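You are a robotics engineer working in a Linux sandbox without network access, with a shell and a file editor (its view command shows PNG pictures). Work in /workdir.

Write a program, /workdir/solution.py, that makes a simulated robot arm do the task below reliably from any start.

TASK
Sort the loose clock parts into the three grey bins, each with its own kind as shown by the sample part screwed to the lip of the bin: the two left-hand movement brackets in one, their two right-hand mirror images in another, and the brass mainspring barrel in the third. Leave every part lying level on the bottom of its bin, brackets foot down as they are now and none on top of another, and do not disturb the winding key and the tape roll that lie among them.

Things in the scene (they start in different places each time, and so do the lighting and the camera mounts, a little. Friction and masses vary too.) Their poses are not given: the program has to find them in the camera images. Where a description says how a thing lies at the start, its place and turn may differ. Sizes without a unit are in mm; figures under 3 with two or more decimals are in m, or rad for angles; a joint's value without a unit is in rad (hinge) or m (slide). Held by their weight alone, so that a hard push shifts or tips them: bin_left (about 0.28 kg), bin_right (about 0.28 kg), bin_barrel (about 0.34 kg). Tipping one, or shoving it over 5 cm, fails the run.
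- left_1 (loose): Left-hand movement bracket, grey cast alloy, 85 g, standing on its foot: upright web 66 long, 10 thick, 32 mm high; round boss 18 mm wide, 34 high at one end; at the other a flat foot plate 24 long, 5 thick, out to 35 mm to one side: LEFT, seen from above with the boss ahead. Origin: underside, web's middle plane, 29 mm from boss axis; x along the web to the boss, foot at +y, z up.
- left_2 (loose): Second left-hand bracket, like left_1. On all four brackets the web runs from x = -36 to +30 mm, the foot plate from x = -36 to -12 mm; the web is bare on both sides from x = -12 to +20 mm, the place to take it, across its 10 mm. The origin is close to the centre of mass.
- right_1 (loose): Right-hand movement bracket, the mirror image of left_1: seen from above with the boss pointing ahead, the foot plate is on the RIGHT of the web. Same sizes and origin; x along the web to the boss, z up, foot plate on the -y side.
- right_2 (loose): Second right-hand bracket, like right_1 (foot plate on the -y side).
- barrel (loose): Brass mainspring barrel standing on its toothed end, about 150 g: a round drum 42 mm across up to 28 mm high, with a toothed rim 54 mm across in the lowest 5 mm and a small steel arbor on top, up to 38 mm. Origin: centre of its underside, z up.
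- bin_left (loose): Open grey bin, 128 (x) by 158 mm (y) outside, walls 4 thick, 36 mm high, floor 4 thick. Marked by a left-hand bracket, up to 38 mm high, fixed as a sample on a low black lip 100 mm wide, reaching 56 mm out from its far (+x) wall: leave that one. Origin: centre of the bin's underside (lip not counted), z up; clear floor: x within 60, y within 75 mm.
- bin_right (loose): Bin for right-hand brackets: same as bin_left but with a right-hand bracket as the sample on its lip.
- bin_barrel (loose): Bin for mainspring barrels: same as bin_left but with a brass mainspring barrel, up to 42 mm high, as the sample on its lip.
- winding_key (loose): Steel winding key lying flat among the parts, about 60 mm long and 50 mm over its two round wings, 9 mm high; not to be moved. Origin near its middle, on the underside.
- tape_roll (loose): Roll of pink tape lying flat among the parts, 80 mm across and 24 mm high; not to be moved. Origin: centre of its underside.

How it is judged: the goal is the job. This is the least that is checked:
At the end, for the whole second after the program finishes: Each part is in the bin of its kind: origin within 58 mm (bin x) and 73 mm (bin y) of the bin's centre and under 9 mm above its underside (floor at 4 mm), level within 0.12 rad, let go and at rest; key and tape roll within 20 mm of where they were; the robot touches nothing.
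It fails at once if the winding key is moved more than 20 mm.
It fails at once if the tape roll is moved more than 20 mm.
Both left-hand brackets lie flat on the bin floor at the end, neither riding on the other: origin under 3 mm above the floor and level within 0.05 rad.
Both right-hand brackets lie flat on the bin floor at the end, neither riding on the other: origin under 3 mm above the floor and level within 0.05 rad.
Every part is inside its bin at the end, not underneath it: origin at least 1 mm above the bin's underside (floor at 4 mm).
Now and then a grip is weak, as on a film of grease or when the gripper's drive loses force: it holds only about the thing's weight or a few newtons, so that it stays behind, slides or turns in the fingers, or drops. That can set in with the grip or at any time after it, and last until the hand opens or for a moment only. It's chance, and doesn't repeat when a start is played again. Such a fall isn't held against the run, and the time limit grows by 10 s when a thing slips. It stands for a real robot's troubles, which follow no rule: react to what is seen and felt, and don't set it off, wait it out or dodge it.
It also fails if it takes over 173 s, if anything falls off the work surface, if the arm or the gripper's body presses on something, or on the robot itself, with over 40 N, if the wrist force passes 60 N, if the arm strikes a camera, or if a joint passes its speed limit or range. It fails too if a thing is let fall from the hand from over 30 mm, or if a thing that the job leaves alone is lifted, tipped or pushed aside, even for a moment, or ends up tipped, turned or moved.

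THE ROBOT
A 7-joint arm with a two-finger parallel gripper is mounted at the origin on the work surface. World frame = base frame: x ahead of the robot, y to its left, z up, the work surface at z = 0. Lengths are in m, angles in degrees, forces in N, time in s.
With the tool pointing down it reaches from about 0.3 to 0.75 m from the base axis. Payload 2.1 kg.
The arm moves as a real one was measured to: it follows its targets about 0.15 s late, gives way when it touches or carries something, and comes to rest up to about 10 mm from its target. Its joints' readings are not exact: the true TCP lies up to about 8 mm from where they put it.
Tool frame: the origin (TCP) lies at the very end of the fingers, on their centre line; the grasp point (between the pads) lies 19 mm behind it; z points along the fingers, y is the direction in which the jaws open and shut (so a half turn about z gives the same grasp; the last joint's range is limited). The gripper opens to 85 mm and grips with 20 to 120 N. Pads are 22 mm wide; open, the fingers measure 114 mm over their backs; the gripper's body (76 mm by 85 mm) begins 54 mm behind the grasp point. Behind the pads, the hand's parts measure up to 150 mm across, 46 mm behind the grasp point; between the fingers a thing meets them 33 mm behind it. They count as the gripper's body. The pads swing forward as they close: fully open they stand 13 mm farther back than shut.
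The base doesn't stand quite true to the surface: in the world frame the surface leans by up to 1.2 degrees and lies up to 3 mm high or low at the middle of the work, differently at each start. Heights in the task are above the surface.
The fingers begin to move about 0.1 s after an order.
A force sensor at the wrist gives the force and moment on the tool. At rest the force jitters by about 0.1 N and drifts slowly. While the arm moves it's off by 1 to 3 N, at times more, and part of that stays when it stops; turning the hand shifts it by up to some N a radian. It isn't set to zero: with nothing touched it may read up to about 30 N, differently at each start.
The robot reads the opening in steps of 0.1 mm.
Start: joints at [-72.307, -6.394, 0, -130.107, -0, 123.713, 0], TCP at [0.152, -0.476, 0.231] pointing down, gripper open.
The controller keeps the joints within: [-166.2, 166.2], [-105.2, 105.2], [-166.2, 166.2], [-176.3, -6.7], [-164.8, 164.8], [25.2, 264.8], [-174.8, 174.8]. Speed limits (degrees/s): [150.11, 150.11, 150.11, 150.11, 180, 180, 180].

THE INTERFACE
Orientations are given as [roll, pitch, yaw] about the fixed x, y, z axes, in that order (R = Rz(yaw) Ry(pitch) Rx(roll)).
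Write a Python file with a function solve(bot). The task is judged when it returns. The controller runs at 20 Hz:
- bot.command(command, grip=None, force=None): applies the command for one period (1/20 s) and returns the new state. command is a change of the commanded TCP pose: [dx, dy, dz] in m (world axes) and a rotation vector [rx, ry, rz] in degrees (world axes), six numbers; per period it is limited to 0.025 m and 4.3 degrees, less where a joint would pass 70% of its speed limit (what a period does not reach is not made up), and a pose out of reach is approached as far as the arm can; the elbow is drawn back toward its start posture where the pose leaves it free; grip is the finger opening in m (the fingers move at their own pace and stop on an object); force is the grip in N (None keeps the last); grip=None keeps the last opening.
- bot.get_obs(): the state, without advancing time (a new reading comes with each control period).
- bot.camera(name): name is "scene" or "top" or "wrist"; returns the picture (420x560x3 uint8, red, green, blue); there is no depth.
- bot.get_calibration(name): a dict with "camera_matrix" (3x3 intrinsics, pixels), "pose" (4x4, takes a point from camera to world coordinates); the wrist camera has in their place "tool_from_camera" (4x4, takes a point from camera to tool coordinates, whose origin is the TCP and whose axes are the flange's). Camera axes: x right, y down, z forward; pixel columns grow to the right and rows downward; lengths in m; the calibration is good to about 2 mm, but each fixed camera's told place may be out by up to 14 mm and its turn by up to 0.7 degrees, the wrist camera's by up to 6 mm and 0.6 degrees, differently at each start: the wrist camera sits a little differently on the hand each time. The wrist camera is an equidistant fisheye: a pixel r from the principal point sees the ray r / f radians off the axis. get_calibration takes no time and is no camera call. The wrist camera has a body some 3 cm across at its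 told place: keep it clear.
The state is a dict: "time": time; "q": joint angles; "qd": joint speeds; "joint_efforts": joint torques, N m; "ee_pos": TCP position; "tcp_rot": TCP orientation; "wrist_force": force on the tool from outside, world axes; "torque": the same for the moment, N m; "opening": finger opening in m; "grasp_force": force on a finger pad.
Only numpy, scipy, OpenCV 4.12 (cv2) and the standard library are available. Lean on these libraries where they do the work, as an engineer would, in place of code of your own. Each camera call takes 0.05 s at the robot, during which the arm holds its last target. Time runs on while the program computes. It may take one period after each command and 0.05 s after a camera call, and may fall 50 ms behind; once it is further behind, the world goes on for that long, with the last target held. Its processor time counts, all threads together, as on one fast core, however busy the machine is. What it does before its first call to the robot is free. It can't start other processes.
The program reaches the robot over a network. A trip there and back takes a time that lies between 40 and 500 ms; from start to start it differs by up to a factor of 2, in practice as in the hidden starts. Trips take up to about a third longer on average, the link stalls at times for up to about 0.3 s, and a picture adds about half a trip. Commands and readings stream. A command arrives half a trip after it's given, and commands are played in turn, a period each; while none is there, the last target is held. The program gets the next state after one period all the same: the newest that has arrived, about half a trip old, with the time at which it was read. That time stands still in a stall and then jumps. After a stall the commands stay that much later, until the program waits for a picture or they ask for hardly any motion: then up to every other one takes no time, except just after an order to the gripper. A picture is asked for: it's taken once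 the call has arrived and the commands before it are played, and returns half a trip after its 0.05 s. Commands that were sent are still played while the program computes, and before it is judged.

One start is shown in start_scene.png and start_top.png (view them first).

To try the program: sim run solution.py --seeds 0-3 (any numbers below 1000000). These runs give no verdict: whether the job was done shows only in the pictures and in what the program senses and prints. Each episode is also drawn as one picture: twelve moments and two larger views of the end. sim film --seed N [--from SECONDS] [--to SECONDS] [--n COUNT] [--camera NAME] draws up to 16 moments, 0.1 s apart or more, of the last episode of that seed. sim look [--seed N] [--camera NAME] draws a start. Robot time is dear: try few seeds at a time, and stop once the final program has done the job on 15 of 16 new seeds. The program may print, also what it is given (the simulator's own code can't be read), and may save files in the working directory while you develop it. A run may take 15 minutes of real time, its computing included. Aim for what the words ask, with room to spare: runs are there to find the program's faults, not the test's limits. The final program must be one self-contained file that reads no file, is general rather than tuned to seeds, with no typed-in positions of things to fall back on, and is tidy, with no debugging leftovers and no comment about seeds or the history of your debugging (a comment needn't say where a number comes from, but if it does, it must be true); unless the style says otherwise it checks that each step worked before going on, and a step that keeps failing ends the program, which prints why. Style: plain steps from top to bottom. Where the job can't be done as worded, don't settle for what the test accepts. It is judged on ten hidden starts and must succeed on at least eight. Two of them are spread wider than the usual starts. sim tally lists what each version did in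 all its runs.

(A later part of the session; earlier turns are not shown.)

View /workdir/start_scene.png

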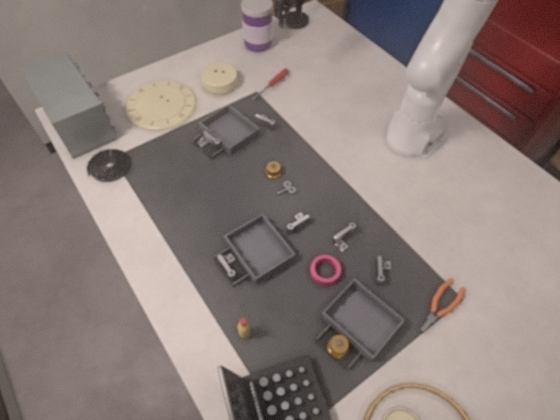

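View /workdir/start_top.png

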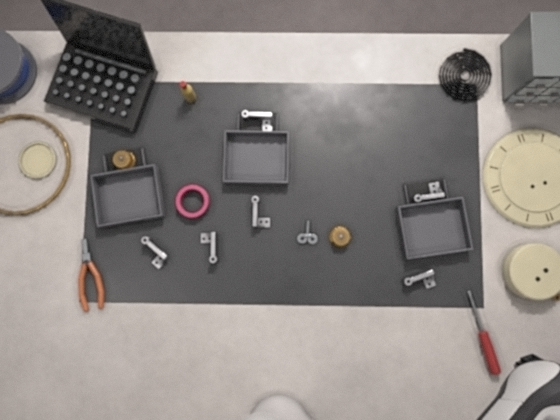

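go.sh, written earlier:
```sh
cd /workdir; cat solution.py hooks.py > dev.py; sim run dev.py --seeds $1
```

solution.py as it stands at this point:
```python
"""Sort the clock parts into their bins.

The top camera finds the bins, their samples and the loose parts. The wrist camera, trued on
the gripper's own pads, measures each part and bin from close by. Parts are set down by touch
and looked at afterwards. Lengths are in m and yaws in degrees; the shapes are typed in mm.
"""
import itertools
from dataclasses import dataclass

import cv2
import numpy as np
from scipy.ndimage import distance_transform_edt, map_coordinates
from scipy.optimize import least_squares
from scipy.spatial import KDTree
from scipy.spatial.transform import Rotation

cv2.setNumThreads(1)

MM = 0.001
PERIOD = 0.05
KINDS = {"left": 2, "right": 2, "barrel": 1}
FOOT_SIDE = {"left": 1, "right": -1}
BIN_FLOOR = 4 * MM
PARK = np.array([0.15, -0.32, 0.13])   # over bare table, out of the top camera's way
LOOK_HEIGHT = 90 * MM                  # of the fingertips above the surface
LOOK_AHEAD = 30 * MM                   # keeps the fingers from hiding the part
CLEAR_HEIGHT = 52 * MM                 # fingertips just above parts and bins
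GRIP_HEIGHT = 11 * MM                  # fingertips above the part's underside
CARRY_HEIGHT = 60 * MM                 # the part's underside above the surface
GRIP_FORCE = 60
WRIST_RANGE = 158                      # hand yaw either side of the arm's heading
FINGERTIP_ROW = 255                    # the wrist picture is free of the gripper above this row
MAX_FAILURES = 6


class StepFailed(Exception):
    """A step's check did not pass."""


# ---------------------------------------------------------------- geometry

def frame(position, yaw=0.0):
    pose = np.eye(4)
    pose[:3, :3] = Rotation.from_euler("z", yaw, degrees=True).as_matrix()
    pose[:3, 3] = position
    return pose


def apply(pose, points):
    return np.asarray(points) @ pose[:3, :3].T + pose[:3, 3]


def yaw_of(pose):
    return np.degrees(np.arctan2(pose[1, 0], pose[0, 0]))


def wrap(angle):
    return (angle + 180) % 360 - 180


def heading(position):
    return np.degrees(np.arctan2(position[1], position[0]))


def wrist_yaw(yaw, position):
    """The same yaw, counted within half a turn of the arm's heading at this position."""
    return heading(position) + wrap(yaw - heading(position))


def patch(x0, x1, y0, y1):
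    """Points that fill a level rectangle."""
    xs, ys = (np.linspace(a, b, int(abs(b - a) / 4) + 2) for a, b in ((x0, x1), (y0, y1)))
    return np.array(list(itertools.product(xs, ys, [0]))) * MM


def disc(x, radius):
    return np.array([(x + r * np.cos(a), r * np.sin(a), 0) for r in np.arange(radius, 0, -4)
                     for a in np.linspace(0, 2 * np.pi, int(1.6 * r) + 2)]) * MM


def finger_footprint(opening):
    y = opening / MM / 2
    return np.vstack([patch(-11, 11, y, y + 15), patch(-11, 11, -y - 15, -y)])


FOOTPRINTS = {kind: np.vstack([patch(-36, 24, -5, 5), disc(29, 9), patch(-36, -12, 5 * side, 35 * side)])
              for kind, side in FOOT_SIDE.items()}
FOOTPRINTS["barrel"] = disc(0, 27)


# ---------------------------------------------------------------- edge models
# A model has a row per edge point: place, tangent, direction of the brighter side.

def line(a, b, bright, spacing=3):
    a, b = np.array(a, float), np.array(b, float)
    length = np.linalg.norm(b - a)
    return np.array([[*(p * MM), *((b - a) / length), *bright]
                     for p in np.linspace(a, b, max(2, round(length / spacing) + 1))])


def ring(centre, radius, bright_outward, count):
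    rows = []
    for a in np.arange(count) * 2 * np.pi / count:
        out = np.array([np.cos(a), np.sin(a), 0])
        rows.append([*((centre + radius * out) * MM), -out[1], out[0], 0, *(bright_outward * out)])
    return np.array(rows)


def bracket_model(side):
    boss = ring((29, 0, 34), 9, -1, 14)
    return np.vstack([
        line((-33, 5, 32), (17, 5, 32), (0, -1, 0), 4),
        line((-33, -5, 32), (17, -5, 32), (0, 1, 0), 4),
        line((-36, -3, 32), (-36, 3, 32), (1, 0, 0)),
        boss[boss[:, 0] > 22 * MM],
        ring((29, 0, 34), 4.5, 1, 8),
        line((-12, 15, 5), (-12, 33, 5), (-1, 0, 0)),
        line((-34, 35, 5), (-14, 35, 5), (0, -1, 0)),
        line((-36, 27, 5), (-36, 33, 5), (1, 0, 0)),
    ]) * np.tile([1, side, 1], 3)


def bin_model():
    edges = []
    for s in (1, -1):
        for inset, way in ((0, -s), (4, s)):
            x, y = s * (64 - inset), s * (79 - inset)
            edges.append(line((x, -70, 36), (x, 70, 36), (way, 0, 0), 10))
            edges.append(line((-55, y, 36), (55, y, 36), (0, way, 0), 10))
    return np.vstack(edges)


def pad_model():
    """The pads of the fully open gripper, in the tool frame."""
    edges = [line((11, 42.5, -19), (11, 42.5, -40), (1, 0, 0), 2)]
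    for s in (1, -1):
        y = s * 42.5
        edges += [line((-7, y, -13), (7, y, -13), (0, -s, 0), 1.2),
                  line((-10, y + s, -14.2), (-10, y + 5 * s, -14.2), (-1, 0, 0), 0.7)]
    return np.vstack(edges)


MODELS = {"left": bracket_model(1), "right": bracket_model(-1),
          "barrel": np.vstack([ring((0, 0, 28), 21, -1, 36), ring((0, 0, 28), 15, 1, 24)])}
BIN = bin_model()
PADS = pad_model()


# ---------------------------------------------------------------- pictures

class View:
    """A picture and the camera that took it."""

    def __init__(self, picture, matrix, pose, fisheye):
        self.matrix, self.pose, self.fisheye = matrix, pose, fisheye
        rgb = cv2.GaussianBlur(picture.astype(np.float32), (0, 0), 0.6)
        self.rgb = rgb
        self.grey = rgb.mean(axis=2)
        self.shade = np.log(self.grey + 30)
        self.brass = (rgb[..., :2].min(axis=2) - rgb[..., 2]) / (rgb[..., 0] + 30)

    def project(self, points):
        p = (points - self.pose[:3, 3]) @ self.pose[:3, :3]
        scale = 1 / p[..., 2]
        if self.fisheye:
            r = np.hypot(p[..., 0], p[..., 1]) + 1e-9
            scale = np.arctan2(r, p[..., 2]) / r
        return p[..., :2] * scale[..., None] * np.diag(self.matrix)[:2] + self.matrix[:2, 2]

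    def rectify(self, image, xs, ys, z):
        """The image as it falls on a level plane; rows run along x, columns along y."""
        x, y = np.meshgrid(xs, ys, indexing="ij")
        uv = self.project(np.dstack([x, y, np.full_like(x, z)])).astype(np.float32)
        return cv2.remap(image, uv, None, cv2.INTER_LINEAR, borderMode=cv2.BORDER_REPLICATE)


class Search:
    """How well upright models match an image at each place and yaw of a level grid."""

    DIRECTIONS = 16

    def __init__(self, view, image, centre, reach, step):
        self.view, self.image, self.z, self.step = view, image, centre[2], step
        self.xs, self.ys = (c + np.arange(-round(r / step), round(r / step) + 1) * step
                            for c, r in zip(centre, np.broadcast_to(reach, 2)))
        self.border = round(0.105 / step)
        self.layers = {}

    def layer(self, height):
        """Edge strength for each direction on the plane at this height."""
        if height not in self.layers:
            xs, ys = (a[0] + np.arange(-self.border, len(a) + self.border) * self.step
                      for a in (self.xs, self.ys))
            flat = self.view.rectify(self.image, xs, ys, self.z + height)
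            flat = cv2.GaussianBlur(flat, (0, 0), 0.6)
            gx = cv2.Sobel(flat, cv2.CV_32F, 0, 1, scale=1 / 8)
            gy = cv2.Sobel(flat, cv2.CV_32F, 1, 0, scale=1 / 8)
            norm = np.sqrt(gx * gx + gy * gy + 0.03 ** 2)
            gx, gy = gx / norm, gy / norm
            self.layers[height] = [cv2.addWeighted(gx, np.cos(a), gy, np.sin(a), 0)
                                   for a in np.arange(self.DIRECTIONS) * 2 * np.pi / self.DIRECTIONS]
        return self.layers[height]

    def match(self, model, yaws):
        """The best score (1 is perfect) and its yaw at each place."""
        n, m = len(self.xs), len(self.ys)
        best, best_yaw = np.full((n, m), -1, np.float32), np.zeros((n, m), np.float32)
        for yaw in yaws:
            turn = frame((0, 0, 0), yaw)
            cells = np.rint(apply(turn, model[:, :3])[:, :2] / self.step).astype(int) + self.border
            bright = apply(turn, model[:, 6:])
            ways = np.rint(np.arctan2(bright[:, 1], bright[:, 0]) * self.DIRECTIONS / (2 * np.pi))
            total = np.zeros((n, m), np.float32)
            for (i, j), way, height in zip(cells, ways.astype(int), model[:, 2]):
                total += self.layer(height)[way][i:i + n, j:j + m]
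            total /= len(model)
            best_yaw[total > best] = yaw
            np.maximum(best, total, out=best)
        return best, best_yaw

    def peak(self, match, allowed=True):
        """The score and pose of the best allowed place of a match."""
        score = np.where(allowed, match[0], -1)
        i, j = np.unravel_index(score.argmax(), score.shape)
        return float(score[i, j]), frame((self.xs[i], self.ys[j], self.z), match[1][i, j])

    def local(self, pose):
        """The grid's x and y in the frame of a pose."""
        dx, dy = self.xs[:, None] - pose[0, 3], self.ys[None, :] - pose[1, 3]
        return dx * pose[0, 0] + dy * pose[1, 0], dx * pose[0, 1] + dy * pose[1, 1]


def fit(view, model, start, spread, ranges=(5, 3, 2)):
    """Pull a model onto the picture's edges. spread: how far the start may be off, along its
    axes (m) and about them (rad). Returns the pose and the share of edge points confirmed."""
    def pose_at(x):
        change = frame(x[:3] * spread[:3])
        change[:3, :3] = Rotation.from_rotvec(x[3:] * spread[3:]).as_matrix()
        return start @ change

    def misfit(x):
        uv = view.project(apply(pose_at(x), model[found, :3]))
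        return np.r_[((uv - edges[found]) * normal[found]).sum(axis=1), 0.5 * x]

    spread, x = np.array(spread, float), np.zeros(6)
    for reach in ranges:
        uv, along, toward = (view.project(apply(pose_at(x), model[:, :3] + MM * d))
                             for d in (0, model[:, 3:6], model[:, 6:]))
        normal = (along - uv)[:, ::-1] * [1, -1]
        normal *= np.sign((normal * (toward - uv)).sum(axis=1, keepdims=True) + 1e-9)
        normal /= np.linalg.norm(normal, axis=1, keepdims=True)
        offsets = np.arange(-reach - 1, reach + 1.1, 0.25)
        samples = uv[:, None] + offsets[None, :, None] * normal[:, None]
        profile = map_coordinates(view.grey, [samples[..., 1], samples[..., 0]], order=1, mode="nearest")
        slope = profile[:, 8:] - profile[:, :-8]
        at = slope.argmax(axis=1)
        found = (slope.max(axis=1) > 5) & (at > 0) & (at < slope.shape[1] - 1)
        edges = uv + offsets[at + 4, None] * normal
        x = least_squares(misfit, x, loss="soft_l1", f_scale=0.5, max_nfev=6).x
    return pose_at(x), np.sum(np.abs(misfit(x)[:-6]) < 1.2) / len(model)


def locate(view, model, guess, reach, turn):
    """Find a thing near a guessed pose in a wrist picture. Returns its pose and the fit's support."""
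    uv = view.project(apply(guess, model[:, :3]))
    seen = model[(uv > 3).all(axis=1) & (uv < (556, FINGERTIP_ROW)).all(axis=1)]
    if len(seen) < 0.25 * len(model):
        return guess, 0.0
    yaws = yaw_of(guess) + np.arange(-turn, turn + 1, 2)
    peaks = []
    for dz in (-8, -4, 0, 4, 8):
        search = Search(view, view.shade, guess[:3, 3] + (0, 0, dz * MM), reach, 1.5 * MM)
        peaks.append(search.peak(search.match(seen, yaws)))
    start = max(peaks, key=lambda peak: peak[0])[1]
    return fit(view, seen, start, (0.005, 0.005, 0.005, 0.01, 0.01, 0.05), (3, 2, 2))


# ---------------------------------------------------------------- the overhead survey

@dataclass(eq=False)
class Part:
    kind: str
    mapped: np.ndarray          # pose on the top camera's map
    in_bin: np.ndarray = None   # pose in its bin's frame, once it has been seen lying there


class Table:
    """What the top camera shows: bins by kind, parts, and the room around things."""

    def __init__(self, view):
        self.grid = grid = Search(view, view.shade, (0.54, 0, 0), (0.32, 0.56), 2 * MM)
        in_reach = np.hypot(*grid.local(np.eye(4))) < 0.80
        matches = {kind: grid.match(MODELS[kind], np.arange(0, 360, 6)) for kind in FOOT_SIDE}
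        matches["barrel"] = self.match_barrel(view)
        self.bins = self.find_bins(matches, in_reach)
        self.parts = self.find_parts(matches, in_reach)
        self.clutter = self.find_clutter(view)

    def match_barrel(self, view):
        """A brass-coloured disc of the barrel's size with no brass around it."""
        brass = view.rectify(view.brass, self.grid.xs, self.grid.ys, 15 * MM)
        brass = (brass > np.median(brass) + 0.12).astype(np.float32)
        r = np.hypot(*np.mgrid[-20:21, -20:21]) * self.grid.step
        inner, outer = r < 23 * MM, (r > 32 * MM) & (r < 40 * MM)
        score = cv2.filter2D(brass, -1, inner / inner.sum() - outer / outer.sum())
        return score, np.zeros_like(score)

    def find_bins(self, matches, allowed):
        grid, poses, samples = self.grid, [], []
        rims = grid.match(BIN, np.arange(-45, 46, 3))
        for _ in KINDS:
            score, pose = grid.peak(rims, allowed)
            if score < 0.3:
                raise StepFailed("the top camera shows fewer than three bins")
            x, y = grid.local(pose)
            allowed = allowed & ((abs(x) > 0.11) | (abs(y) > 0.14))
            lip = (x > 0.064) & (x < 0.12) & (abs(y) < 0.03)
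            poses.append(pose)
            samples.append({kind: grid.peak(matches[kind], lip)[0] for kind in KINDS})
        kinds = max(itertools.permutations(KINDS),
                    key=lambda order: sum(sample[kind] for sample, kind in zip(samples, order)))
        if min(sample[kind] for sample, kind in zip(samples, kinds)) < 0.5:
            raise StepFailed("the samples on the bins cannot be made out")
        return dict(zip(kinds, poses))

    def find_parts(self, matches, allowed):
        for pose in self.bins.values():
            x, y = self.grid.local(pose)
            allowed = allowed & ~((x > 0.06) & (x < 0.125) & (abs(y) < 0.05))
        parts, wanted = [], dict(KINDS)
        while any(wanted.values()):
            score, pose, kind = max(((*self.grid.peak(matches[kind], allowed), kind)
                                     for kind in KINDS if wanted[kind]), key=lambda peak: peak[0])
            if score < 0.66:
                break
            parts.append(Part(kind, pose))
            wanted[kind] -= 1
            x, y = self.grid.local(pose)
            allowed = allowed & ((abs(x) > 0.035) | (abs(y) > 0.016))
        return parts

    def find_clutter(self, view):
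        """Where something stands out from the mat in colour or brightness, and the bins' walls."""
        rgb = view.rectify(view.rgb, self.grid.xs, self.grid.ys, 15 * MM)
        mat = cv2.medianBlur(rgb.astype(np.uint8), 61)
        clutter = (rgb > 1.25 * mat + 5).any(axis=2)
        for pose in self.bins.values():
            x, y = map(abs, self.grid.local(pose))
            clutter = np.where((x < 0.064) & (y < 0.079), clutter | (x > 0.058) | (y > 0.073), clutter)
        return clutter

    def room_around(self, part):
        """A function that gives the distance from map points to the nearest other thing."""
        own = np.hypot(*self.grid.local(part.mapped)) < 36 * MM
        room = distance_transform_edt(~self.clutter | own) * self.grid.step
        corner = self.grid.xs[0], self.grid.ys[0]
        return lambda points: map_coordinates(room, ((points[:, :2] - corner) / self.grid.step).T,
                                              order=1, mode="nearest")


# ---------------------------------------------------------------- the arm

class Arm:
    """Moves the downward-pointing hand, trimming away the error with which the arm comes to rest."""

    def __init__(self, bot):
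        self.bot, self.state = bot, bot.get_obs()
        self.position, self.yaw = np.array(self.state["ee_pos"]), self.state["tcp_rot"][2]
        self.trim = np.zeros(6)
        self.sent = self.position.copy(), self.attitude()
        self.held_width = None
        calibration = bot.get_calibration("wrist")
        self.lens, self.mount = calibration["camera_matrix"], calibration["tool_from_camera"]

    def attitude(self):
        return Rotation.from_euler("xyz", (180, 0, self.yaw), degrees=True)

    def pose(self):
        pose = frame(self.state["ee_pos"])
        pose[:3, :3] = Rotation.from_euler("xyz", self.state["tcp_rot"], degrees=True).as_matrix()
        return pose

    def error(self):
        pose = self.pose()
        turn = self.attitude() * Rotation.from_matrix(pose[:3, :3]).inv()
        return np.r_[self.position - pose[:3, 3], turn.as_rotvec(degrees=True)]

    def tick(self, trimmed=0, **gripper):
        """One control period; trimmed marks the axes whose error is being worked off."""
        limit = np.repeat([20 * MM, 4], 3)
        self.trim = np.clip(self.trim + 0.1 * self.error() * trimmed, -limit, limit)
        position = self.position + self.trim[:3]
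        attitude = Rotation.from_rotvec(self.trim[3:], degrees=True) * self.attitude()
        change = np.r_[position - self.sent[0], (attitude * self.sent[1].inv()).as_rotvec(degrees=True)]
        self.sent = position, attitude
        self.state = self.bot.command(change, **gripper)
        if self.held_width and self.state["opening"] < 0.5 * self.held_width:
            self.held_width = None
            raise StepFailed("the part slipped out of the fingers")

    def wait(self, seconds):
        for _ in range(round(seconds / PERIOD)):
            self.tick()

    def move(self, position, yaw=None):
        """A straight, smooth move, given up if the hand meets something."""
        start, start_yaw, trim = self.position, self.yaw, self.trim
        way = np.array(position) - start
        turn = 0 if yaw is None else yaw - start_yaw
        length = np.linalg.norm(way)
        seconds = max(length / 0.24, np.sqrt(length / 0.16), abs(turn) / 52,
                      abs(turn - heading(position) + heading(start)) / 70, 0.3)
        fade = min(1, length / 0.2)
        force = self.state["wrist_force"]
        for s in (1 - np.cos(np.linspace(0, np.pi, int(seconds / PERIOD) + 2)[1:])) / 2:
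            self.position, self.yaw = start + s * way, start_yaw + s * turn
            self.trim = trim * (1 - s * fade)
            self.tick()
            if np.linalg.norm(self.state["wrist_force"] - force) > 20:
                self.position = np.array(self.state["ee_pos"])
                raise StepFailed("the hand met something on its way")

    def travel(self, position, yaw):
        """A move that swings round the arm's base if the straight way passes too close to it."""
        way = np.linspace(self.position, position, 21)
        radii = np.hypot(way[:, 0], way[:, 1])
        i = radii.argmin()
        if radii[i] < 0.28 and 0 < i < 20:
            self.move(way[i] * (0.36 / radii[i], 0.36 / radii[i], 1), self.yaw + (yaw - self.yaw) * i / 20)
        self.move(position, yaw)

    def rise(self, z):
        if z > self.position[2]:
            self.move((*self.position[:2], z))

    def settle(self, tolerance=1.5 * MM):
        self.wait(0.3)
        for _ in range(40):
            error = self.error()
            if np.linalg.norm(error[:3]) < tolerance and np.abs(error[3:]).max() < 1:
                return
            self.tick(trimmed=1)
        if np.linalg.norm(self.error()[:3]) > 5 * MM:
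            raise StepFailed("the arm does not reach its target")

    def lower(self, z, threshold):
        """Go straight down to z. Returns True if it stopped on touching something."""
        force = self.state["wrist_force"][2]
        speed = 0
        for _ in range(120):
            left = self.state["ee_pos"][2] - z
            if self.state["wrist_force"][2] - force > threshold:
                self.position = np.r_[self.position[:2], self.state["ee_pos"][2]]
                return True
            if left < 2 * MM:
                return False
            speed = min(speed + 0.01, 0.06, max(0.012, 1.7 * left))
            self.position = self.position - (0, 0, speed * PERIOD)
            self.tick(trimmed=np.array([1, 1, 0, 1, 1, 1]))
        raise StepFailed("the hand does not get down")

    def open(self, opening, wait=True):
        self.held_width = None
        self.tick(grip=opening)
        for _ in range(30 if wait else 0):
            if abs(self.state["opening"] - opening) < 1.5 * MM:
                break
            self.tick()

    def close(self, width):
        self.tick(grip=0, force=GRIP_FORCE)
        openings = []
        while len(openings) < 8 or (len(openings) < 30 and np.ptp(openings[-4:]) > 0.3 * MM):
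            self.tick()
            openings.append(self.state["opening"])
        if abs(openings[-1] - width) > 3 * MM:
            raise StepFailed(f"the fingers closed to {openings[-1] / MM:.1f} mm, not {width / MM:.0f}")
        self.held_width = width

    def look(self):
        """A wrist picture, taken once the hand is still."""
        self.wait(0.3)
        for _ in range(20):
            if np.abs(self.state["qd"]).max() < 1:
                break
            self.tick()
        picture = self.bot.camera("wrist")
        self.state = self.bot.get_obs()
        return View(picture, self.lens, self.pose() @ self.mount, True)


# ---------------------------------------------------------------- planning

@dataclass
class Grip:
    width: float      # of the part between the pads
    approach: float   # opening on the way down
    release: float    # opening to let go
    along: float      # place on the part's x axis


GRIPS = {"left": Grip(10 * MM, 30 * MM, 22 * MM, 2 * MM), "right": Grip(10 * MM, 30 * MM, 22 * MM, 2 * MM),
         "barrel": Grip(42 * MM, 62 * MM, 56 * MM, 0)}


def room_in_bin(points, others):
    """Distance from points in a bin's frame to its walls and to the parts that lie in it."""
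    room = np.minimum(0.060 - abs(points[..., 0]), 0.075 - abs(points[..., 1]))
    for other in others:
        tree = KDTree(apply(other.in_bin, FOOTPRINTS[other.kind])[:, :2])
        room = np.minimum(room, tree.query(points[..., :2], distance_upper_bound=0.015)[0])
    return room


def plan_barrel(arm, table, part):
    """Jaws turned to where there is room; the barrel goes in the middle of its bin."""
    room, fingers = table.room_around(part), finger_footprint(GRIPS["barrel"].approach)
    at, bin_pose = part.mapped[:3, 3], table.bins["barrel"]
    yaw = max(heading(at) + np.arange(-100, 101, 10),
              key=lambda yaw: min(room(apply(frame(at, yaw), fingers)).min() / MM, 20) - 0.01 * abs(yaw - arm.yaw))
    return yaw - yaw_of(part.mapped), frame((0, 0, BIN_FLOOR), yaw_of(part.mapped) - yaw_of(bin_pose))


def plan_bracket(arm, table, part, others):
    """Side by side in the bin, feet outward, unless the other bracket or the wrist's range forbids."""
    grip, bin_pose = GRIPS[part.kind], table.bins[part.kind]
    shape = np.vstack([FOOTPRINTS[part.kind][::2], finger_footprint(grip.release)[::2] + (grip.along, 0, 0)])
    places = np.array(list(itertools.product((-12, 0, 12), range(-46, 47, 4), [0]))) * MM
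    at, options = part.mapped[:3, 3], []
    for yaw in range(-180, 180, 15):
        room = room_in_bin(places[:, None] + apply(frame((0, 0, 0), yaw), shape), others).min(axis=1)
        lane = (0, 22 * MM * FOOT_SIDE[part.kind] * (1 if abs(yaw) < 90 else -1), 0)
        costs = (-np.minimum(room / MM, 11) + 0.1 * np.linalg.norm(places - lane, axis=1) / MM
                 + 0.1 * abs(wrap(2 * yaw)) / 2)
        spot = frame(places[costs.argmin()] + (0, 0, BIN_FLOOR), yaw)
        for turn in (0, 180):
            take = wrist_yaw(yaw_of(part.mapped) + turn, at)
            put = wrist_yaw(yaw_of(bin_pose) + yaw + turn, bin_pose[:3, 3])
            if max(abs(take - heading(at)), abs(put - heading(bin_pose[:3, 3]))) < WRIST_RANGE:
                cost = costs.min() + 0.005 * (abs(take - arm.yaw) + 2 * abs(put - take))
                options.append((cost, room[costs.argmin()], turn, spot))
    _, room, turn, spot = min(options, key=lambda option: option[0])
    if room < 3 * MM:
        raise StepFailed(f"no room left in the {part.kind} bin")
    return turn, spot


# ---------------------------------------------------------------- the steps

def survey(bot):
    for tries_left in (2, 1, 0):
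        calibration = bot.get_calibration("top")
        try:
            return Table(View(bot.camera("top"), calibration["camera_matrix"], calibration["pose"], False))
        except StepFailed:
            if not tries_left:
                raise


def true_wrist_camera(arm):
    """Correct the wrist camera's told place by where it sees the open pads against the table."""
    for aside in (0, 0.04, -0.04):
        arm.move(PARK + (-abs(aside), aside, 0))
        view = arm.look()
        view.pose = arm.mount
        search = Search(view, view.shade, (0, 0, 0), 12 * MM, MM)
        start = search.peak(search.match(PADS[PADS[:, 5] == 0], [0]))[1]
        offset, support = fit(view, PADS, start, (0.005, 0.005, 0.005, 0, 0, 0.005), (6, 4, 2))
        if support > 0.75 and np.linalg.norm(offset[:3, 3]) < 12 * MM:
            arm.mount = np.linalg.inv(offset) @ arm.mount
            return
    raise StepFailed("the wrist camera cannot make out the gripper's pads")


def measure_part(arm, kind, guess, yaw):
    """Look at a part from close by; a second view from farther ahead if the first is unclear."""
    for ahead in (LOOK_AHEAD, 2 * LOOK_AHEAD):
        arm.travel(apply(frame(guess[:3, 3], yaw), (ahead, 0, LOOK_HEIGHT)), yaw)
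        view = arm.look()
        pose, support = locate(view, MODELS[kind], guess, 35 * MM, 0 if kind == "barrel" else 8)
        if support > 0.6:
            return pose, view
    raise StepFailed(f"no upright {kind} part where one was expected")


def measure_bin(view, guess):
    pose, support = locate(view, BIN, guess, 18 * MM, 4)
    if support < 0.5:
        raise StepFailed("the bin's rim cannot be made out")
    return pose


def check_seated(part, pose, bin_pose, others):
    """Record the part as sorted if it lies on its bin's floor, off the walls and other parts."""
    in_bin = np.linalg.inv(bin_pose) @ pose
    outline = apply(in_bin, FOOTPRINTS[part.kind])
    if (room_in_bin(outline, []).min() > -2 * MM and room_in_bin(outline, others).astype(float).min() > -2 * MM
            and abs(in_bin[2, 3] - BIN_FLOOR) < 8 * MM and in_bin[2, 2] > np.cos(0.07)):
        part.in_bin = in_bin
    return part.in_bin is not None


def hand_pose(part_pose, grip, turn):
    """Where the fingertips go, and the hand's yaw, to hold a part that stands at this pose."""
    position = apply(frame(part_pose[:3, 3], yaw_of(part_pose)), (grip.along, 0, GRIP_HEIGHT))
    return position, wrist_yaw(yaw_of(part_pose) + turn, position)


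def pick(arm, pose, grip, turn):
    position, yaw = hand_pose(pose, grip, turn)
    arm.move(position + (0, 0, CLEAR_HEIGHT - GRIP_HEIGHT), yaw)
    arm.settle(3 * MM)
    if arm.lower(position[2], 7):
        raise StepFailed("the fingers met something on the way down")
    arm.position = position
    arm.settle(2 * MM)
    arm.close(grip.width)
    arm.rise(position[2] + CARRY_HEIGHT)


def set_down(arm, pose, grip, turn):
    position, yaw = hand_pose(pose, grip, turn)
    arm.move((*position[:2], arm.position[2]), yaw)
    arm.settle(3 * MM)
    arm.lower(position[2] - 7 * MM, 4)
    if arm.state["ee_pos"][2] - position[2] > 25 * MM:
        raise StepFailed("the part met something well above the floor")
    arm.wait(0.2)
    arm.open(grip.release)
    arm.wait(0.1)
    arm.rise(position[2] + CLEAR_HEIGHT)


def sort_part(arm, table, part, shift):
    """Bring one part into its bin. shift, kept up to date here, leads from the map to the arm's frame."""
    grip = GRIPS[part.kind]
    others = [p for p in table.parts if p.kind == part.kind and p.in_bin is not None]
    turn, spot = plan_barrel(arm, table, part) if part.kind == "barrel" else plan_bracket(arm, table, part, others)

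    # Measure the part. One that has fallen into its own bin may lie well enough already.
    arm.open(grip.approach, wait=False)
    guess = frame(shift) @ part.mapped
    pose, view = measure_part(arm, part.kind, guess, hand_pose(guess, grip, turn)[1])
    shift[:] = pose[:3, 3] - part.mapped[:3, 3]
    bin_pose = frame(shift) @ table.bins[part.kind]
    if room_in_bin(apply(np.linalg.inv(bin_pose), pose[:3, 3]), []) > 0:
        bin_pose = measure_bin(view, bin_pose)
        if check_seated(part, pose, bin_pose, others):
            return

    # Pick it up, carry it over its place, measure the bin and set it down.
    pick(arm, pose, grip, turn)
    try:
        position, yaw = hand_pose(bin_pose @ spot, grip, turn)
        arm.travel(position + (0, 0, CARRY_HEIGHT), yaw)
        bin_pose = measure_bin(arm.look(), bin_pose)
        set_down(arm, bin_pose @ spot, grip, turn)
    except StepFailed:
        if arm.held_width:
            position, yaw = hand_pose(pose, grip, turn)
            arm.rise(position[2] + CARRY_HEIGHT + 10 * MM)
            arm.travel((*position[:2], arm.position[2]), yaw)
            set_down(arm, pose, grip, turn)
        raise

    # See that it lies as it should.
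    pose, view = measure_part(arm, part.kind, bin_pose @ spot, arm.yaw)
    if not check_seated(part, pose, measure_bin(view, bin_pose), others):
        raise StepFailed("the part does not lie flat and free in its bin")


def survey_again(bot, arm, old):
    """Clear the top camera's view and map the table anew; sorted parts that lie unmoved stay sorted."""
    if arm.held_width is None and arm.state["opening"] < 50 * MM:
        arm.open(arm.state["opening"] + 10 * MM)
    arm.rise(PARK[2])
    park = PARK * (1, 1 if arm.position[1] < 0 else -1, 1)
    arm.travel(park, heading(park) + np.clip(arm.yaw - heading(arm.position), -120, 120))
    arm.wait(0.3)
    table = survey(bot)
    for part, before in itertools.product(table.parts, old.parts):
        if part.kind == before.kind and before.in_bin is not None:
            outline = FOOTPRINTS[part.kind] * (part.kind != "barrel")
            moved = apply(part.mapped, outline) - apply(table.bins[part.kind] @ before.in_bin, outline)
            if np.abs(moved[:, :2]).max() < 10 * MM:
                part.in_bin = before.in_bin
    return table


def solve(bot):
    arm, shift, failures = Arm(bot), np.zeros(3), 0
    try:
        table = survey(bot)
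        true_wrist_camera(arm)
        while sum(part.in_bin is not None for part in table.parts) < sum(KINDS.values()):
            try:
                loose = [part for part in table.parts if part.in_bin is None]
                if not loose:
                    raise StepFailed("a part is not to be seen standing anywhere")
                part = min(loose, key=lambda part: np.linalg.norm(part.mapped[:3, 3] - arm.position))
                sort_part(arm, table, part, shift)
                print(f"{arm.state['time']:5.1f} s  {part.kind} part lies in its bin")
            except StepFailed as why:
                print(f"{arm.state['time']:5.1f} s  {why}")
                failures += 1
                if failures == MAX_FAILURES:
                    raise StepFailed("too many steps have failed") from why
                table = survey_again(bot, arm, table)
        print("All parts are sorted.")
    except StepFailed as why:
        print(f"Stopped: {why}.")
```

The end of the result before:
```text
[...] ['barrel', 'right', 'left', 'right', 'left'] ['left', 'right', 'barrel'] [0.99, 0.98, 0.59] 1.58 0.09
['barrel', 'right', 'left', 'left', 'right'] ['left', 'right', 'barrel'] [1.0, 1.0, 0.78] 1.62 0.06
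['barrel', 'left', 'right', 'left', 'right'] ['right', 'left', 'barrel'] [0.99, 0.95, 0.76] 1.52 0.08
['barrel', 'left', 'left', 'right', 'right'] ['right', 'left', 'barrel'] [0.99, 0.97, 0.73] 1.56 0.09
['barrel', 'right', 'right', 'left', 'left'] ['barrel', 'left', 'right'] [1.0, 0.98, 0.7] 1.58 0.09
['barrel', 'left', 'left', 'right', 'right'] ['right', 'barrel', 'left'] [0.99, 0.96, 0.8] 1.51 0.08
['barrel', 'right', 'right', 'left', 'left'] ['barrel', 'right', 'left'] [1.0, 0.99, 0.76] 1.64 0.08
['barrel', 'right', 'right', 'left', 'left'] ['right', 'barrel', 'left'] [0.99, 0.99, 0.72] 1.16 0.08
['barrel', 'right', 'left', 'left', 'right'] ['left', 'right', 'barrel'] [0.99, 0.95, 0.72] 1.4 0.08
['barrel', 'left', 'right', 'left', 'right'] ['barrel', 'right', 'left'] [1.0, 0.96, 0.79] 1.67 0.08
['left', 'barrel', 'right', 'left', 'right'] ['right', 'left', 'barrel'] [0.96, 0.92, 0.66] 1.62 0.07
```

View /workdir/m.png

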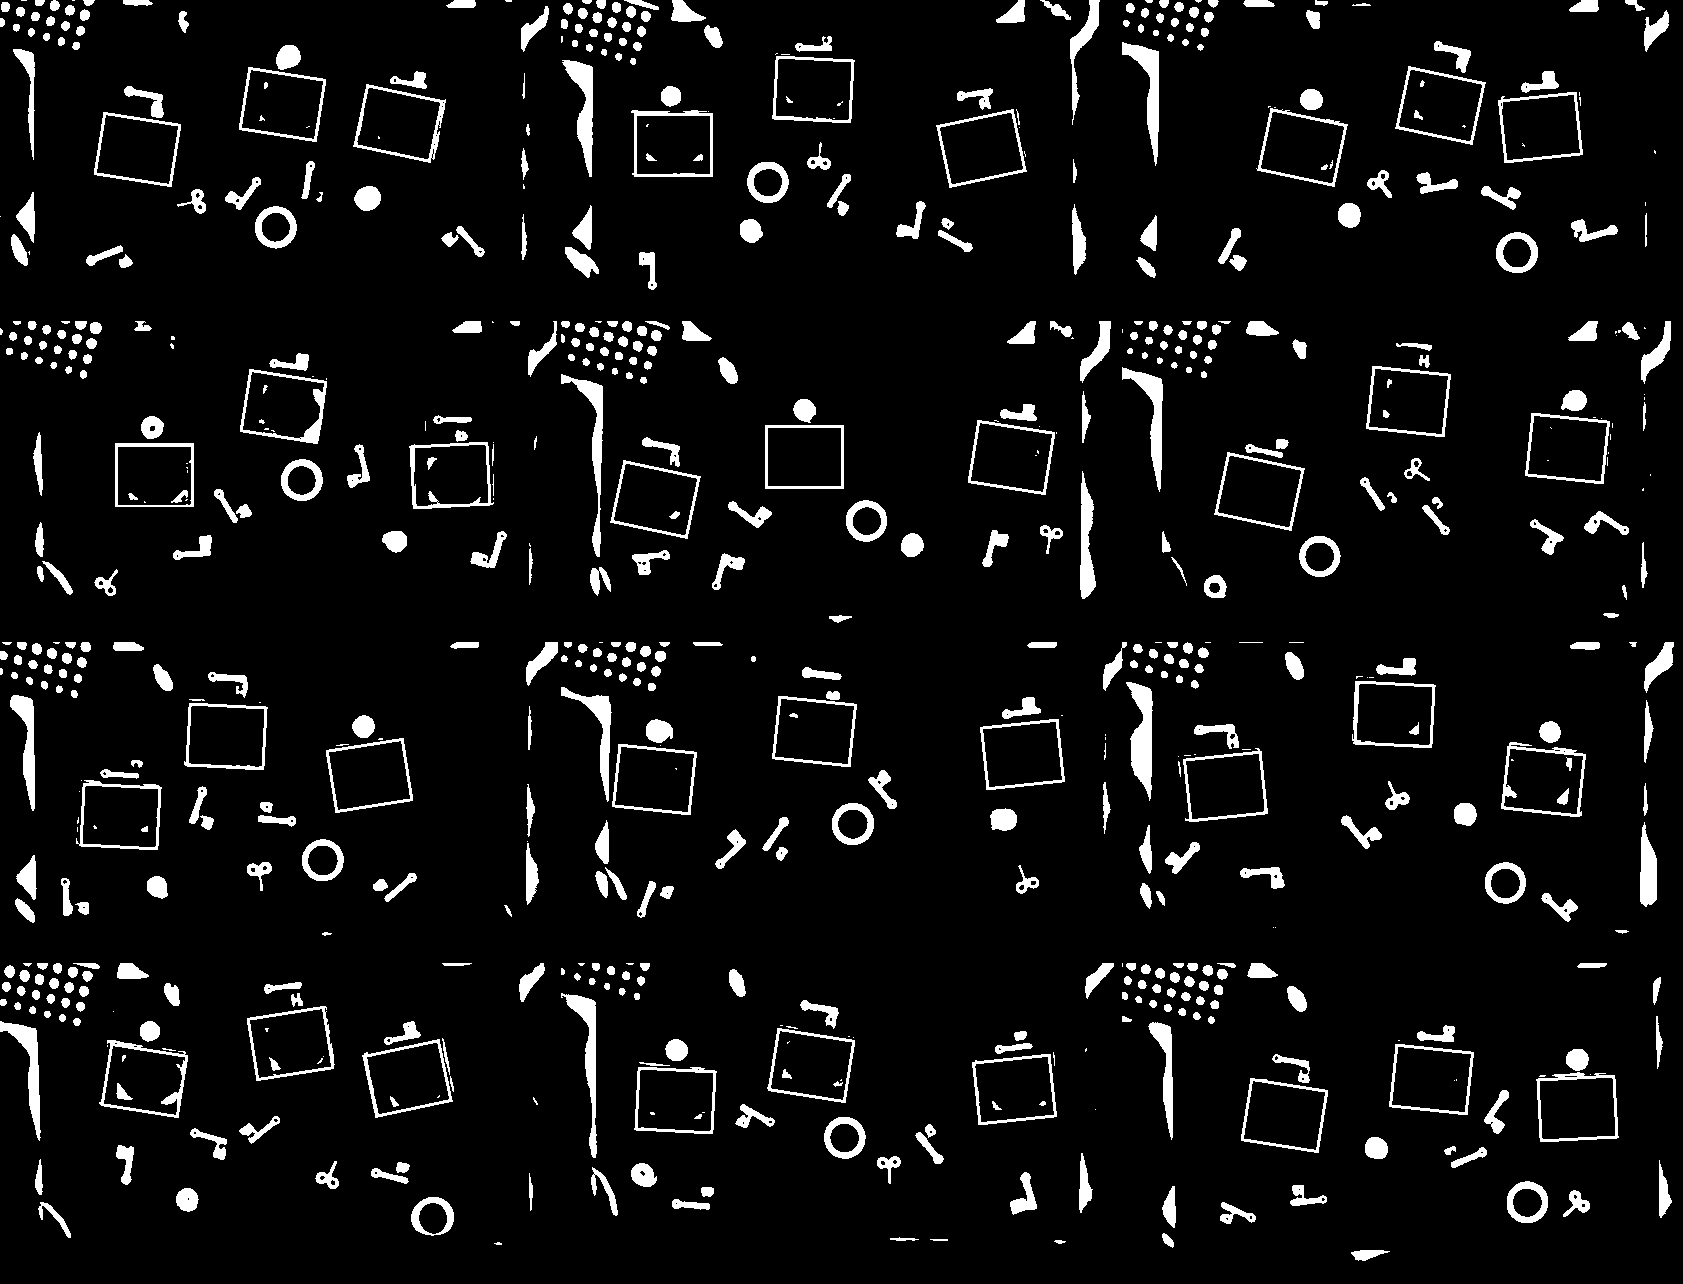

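```bash
cd /workdir; python3 - <<'E'
s=open('solution.py').read()
s=s.replace("clutter = (rgb > 1.25 * mat + 5).any(axis=2)","clutter = (rgb > 1.25 * mat + 5).any(axis=2) | (np.ptp(rgb, axis=2) > 35)")
open('solution.py','w').write(s)
E
time bash go.sh 0-1
```

```text
seed 0: ran (84.33 s, 1.74 s of it while the program computed)
  peaks (forces smoothed over 0.04 s; joint_speed as a share of its limit): {'wrist_N': 15.21, 'joint_speed': 0.49}
  printed:
       5.8 loc left s=0.85 [ 388.8 -393.5    0.7] d [-3.2 -7.5  0.7] dyaw -1.2 tilt [ 0.2 -0.3]
       8.3 lower touch=False above=1.6 err [ 1.2 -1.6 -6.1  0.1  0.3  0.2]
       13.1 loc bin s=0.98 [647.  -80.5   6. ] d [0.2 3.  5.3] dyaw 0.2 tilt [-0.3  0. ]
       15.2 lower touch=True above=8.3 err [-0.1 -0.5  0.  -0.2 -0.4 -0.1]
       17.9 loc left s=0.86 [650.9 -60.6   8.7] d [-0.6 -1.6 -1.3] dyaw -1.1 tilt [1.8 1.1]
       17.9 loc bin s=1.00 [647.4 -80.7   6.3] d [ 0.4 -0.2  0.3] dyaw -0.1 tilt [-0.9  0.1]
       seated True [-0.7 20.4  2.4] yaw -1.1 tilt [2.3 1.6] room 19.0
     17.8 s  left part lies in its bin
       21.7 loc left s=0.89 [482.5 -73.5   0.7] d [ 1.8  6.  -0. ] dyaw -0.4 tilt [-0.9 -1.5]
       24.3 lower touch=False above=1.9 err [ 0.8 -0.6 -5.7 -0.2  0.1 -0.1]
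       29.2 loc bin s=0.89 [647.2 -79.9   5.3] d [-1.4 -2.4  4.7] dyaw 0.3 tilt [-0.4  0.2]
       31.3 lower touch=True above=5.0 err [ 3.6  0.3  0.  -0.  -1.4  0.2]
       34.4 loc left s=0.97 [ 649.  -105.6    4.4] d [ 6.3 -4.2 -4.9] dyaw -0.7 tilt [-2.1  0.8]
       34.4 loc bin s=1.00 [647.3 -81.1   5.2] d [ 0.2 -1.1 -0.1] dyaw -0.1 tilt [-0.6  0.2]
       seated True [  6.6 -23.7  -0.9] yaw 179.4 tilt [-1.6  0.3] room 15.9
     34.3 s  left part lies in its bin
       36.6 loc right s=0.97 [ 461.1 -195.4    1.5] d [ 0.6 -3.9  0.9] dyaw 1.1 tilt [-0.1  1.1]
       39.2 lower touch=False above=1.9 err [ 1.1 -0.7 -6.  -0.1  0.2 -0. ]
       42.6 loc bin s=1.00 [ 604.5 -282.5    3.1] d [-0.6 -1.1  1.6] dyaw -1.5 tilt [-0.3 -0.1]
       44.7 lower touch=True above=7.6 err [ 2.8 -1.6  0.  -0.6 -1.   0.2]
       47.4 loc right s=0.97 [ 611.2 -308.5    5.7] d [ 5.  -4.1 -1.4] dyaw -1.6 tilt [0.4 0.9]
       47.4 loc bin s=1.00 [ 604.9 -283.     3.6] d [ 0.4 -0.5  0.5] dyaw -0.1 tilt [-0.6  0.2]
       seated True [  4.4 -26.    2. ] yaw -1.4 tilt [1.  0.7] room 14.3
     47.3 s  right part lies in its bin
       49.8 loc barrel s=0.60 [429.3  99.3   0.1] d [ 2.2  2.7 -1.4] dyaw -0.0 tilt [-0.1  0.3]
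       51.8 loc barrel s=0.63 [428.8 100.4  -0.6] d [ 1.7  3.8 -2.2] dyaw 0.0 tilt [0.  0.3]
       54.6 lower touch=False above=1.6 err [  1.4   0.3 -10.5  -0.    0.3   0.1]
       58.9 loc bin s=1.00 [561.1 195.9   8.1] d [-5.7 -2.4  8.7] dyaw -0.0 tilt [-0.7  0. ]
       62.1 lower touch=False above=1.7 err [ -0.3  -0.7 -10.8  -0.2   0.1   0.2]
       64.8 loc barrel s=0.57 [562.  194.7   7.3] d [ 1.  -1.2 -4.8] dyaw -0.0 tilt [-0.3  0.1]
       66.0 loc barrel s=0.62 [560.6 194.8   8.5] d [-0.4 -1.1 -3.6] dyaw -0.0 tilt [-0.  -0.1]
       66.1 loc bin s=1.00 [561.5 195.6   7.7] d [ 0.5 -0.3 -0.3] dyaw -0.1 tilt [-0.9  0.3]
       seated True [-0.8 -0.9  0.8] yaw 12.1 tilt [ 0.9 -0.2] room 32.3
     66.0 s  barrel part lies in its bin
       68.2 loc right s=0.86 [362.1 335.6   6.6] d [-6.7 -2.8  7.2] dyaw 1.2 tilt [-0.1 -0.9]
       70.8 lower touch=False above=1.7 err [ 1.8  0.6 -4.7 -0.3 -0.   0.3]
       76.7 loc bin s=1.00 [ 603.2 -280.6    3.4] d [ 3.  -0.2 -3.2] dyaw -1.4 tilt [-0.2  0. ]
       79.7 lower touch=True above=5.6 err [ 0.5  0.4  0.   0.2  0.  -0. ]
       82.9 loc right s=1.00 [ 608.9 -261.9    6.1] d [ 7.5 -3.3 -1.3] dyaw -0.3 tilt [-1.5 -0. ]
       82.9 loc bin s=1.00 [ 603.1 -281.1    3.5] d [-0.1 -0.5  0.1] dyaw -0.1 tilt [-0.2 -0. ]
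       seated True [ 7.3 18.6  2.6] yaw 179.7 tilt [-1.3  0.1] room 16.5
     82.8 s  right part lies in its bin
    All parts are sorted.
    log /workdir/d/r379701.pkl
seed 1: ran (113.61 s, 5.71 s of it while the program computed)
  peaks (forces smoothed over 0.04 s; joint_speed as a share of its limit): {'wrist_N': 12.54, 'joint_speed': 0.5}
  printed:
       5.7 loc left s=0.91 [ 391.6 -246.7    2.5] d [ 13.6 -24.7   2.5] dyaw -4.4 tilt [ 0.1 -0.4]
       8.3 lower touch=False above=1.2 err [ 0.9 -0.6 -5.9  0.   0.1  0.1]
       11.8 loc bin s=0.98 [ 579.7 -307.1    2.2] d [ 2.1 -2.3 -0.2] dyaw -2.2 tilt [0.5 0.1]
       14.2 lower touch=True above=6.7 err [ 0.5  0.9  0.   0.  -0.5  0.3]
       16.8 loc left s=0.86 [ 588.9 -332.3    3.7] d [ 5.4 -3.6 -2.5] dyaw -0.4 tilt [-1.1  0.9]
       16.8 loc bin s=0.62 [ 578.9 -307.     1.5] d [-0.8  0.1 -0.7] dyaw -1.0 tilt [-0.4 -0. ]
       seated True [  6.  -26.6   2.1] yaw -179.4 tilt [-0.6  1. ] room 13.6
     16.7 s  left part lies in its bin
       21.6 loc left s=0.85 [ 432.9 -174.3    1.8] d [ 1.3  0.5 -0.7] dyaw 2.5 tilt [ 1.4 -0.1]
       23.9 lower touch=False above=1.7 err [ 1.5 -1.6 -5.9 -0.3  0.3 -0. ]
       27.3 loc bin s=0.81 [ 580.3 -306.9    4.4] d [ 1.5 -2.7  2.6] dyaw -2.1 tilt [0.3 0.1]
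       30.0 lower touch=True above=4.6 err [-2.9  0.9  0.  -0.2  0.2  0.2]
       32.5 loc left s=0.82 [ 579.1 -288.6    4. ] d [ 2.6 -3.3 -4.4] dyaw -2.0 tilt [2.1 0.1]
       32.5 loc bin s=1.00 [ 580.5 -307.2    3.6] d [ 0.2 -0.3 -0.8] dyaw -0.2 tilt [0.2 0.7]
       seated True [ 1.8 18.6  0.6] yaw -1.8 tilt [ 1.8 -0.9] room 20.2
     32.5 s  left part lies in its bin
       34.7 loc right s=0.74 [493.3 -14.8   1.3] d [ 0.5  3.5 -0.5] dyaw 2.9 tilt [ 0.3 -0.9]
       37.2 lower touch=False above=1.5 err [ 2.  -0.5 -5.4 -0.1  0.2 -0.3]
       40.7 loc bin s=0.60 [700.2  36.    1.1] d [ 2.9  0.7 -0.1] dyaw 0.3 tilt [ 0.1 -0.1]
       42.8 lower touch=True above=6.8 err [ 2.   0.6  0.   0.2 -1.  -0.1]
       45.5 loc right s=0.82 [699.1  12.5   2.7] d [-0.1 -1.5 -2.4] dyaw 0.6 tilt [ 1.7 -0.5]
       45.5 loc bin s=1.00 [700.9  35.7   0.8] d [ 0.7 -0.2 -0.3] dyaw -0.1 tilt [-0.  -0.1]
       seated True [ -0.7 -23.3   1.9] yaw 0.7 tilt [ 1.7 -0.3] room 16.2
     45.5 s  right part lies in its bin
       47.7 loc barrel s=0.63 [419.1 161.7  -4.8] d [ 5.8  4.4 -6.1] dyaw -0.0 tilt [-0.3  0.2]
       50.2 lower touch=False above=1.8 err [ 2.   0.3 -6.7 -0.2  0.1  0.2]
       53.7 loc bin s=1.00 [588.8 318.8   2.7] d [-2.3 -0.8  7.5] dyaw 0.4 tilt [ 0.  -0.1]
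       55.8 lower touch=True above=1.2 err [-0.2  0.   0.   0.2 -0.2  0.1]
       58.2 loc barrel s=0.62 [587.3 317.9  -2.5] d [-1.5 -0.9 -9.2] dyaw -0.0 tilt [-0.4  0. ]
       58.3 loc bin s=1.00 [589.1 318.4   1.7] d [ 0.3 -0.4 -1. ] dyaw -0.2 tilt [ 0.1 -0.2]
       seated False [-1.8 -0.5 -4.2] yaw 0.2 tilt [-0.5  0.2] room 31.2
     58.2 s  the part does not lie flat and free in its bin
       64.2 loc right s=0.79 [337.2 356.1  -0.3] d [-3.9  0.5  4.5] dyaw 0.6 tilt [-1.6  0.4]
       66.8 lower touch=False above=1.5 err [ 1.3  1.5 -5.8 -0.1  0.2  0.1]
       71.8 loc bin s=0.72 [698.8  36.9   2.6] d [-0.4 -3.2  2.9] dyaw 0.6 tilt [-0.1 -0.4]
       73.9 lower touch=False above=1.7 err [ 0.7  0.6 -5.9  0.1 -0.7 -0.2]
       76.9 loc right s=0.73 [701.3  57.3  -1.3] d [ 1.5 -1.6 -8.1] dyaw -0.2 tilt [-1.3 -0.4]
       76.9 loc bin s=1.00 [700.4  36.2   1.8] d [ 1.6 -0.7 -0.8] dyaw -0.4 tilt [0.1 0. ]
       seated True [-0.2 21.1 -3.1] yaw -179.8 tilt [-1.4 -0.5] room 18.8
     76.8 s  right part lies in its bin
       80.2 loc barrel s=0.37 [587.4 320.4 -15.6] d [  4.1   2.3 -15.3] dyaw -0.0 tilt [-0.  0.]
       82.2 loc barrel s=0.60 [586.6 320.2  -0.8] d [ 3.3  2.  -0.5] dyaw 0.0 tilt [-0.2  0.3]
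     82.2 s  no upright barrel part where one was expected
       88.5 loc barrel s=0.38 [585.9 322.5 -16.6] d [  2.7   4.4 -16.3] dyaw 0.0 tilt [0.1 0.1]
       89.6 loc barrel s=0.57 [586.1 320.3  -0.5] d [ 2.9  2.2 -0.3] dyaw -0.0 tilt [-0.1  0.3]
     89.6 s  no upright barrel part where one was expected
       95.8 loc barrel s=0.35 [586.  322.3 -16.4] d [  2.7   4.1 -16.2] dyaw 0.0 tilt [0.  0.1]
       97.0 loc barrel s=0.57 [586.1 320.3  -0.5] d [ 2.8  2.2 -0.3] dyaw -0.0 tilt [-0.1  0.3]
     97.0 s  no upright barrel part where one was expected
       103.5 loc barrel s=0.38 [586.  322.7 -18. ] d [  2.8   4.6 -17.7] dyaw -0.0 tilt [0. 0.]
       104.6 loc barrel s=0.58 [586.1 320.4  -0.7] d [ 2.9  2.3 -0.4] dyaw -0.0 tilt [-0.1  0.3]
    104.6 s  no upright barrel part where one was expected
       111.0 loc barrel s=0.38 [586.1 322.1 -16. ] d [  2.9   4.  -15.7] dyaw -0.0 tilt [0.1 0.1]
       112.2 loc barrel s=0.60 [586.1 320.4  -0.7] d [ 2.8  2.3 -0.4] dyaw 0.0 tilt [-0.1  0.3]
    112.2 s  no upright barrel part where one was expected
    Stopped: too many steps have failed.
    log /workdir/d/r371546.pkl
seed 0 drawn, picture: /workdir/pics/film_10_0.png
seed 1 drawn, picture: /workdir/pics/film_10_1.png
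2 run

real	3m28.370s
user	0m0.056s
sys	0m0.008s
```

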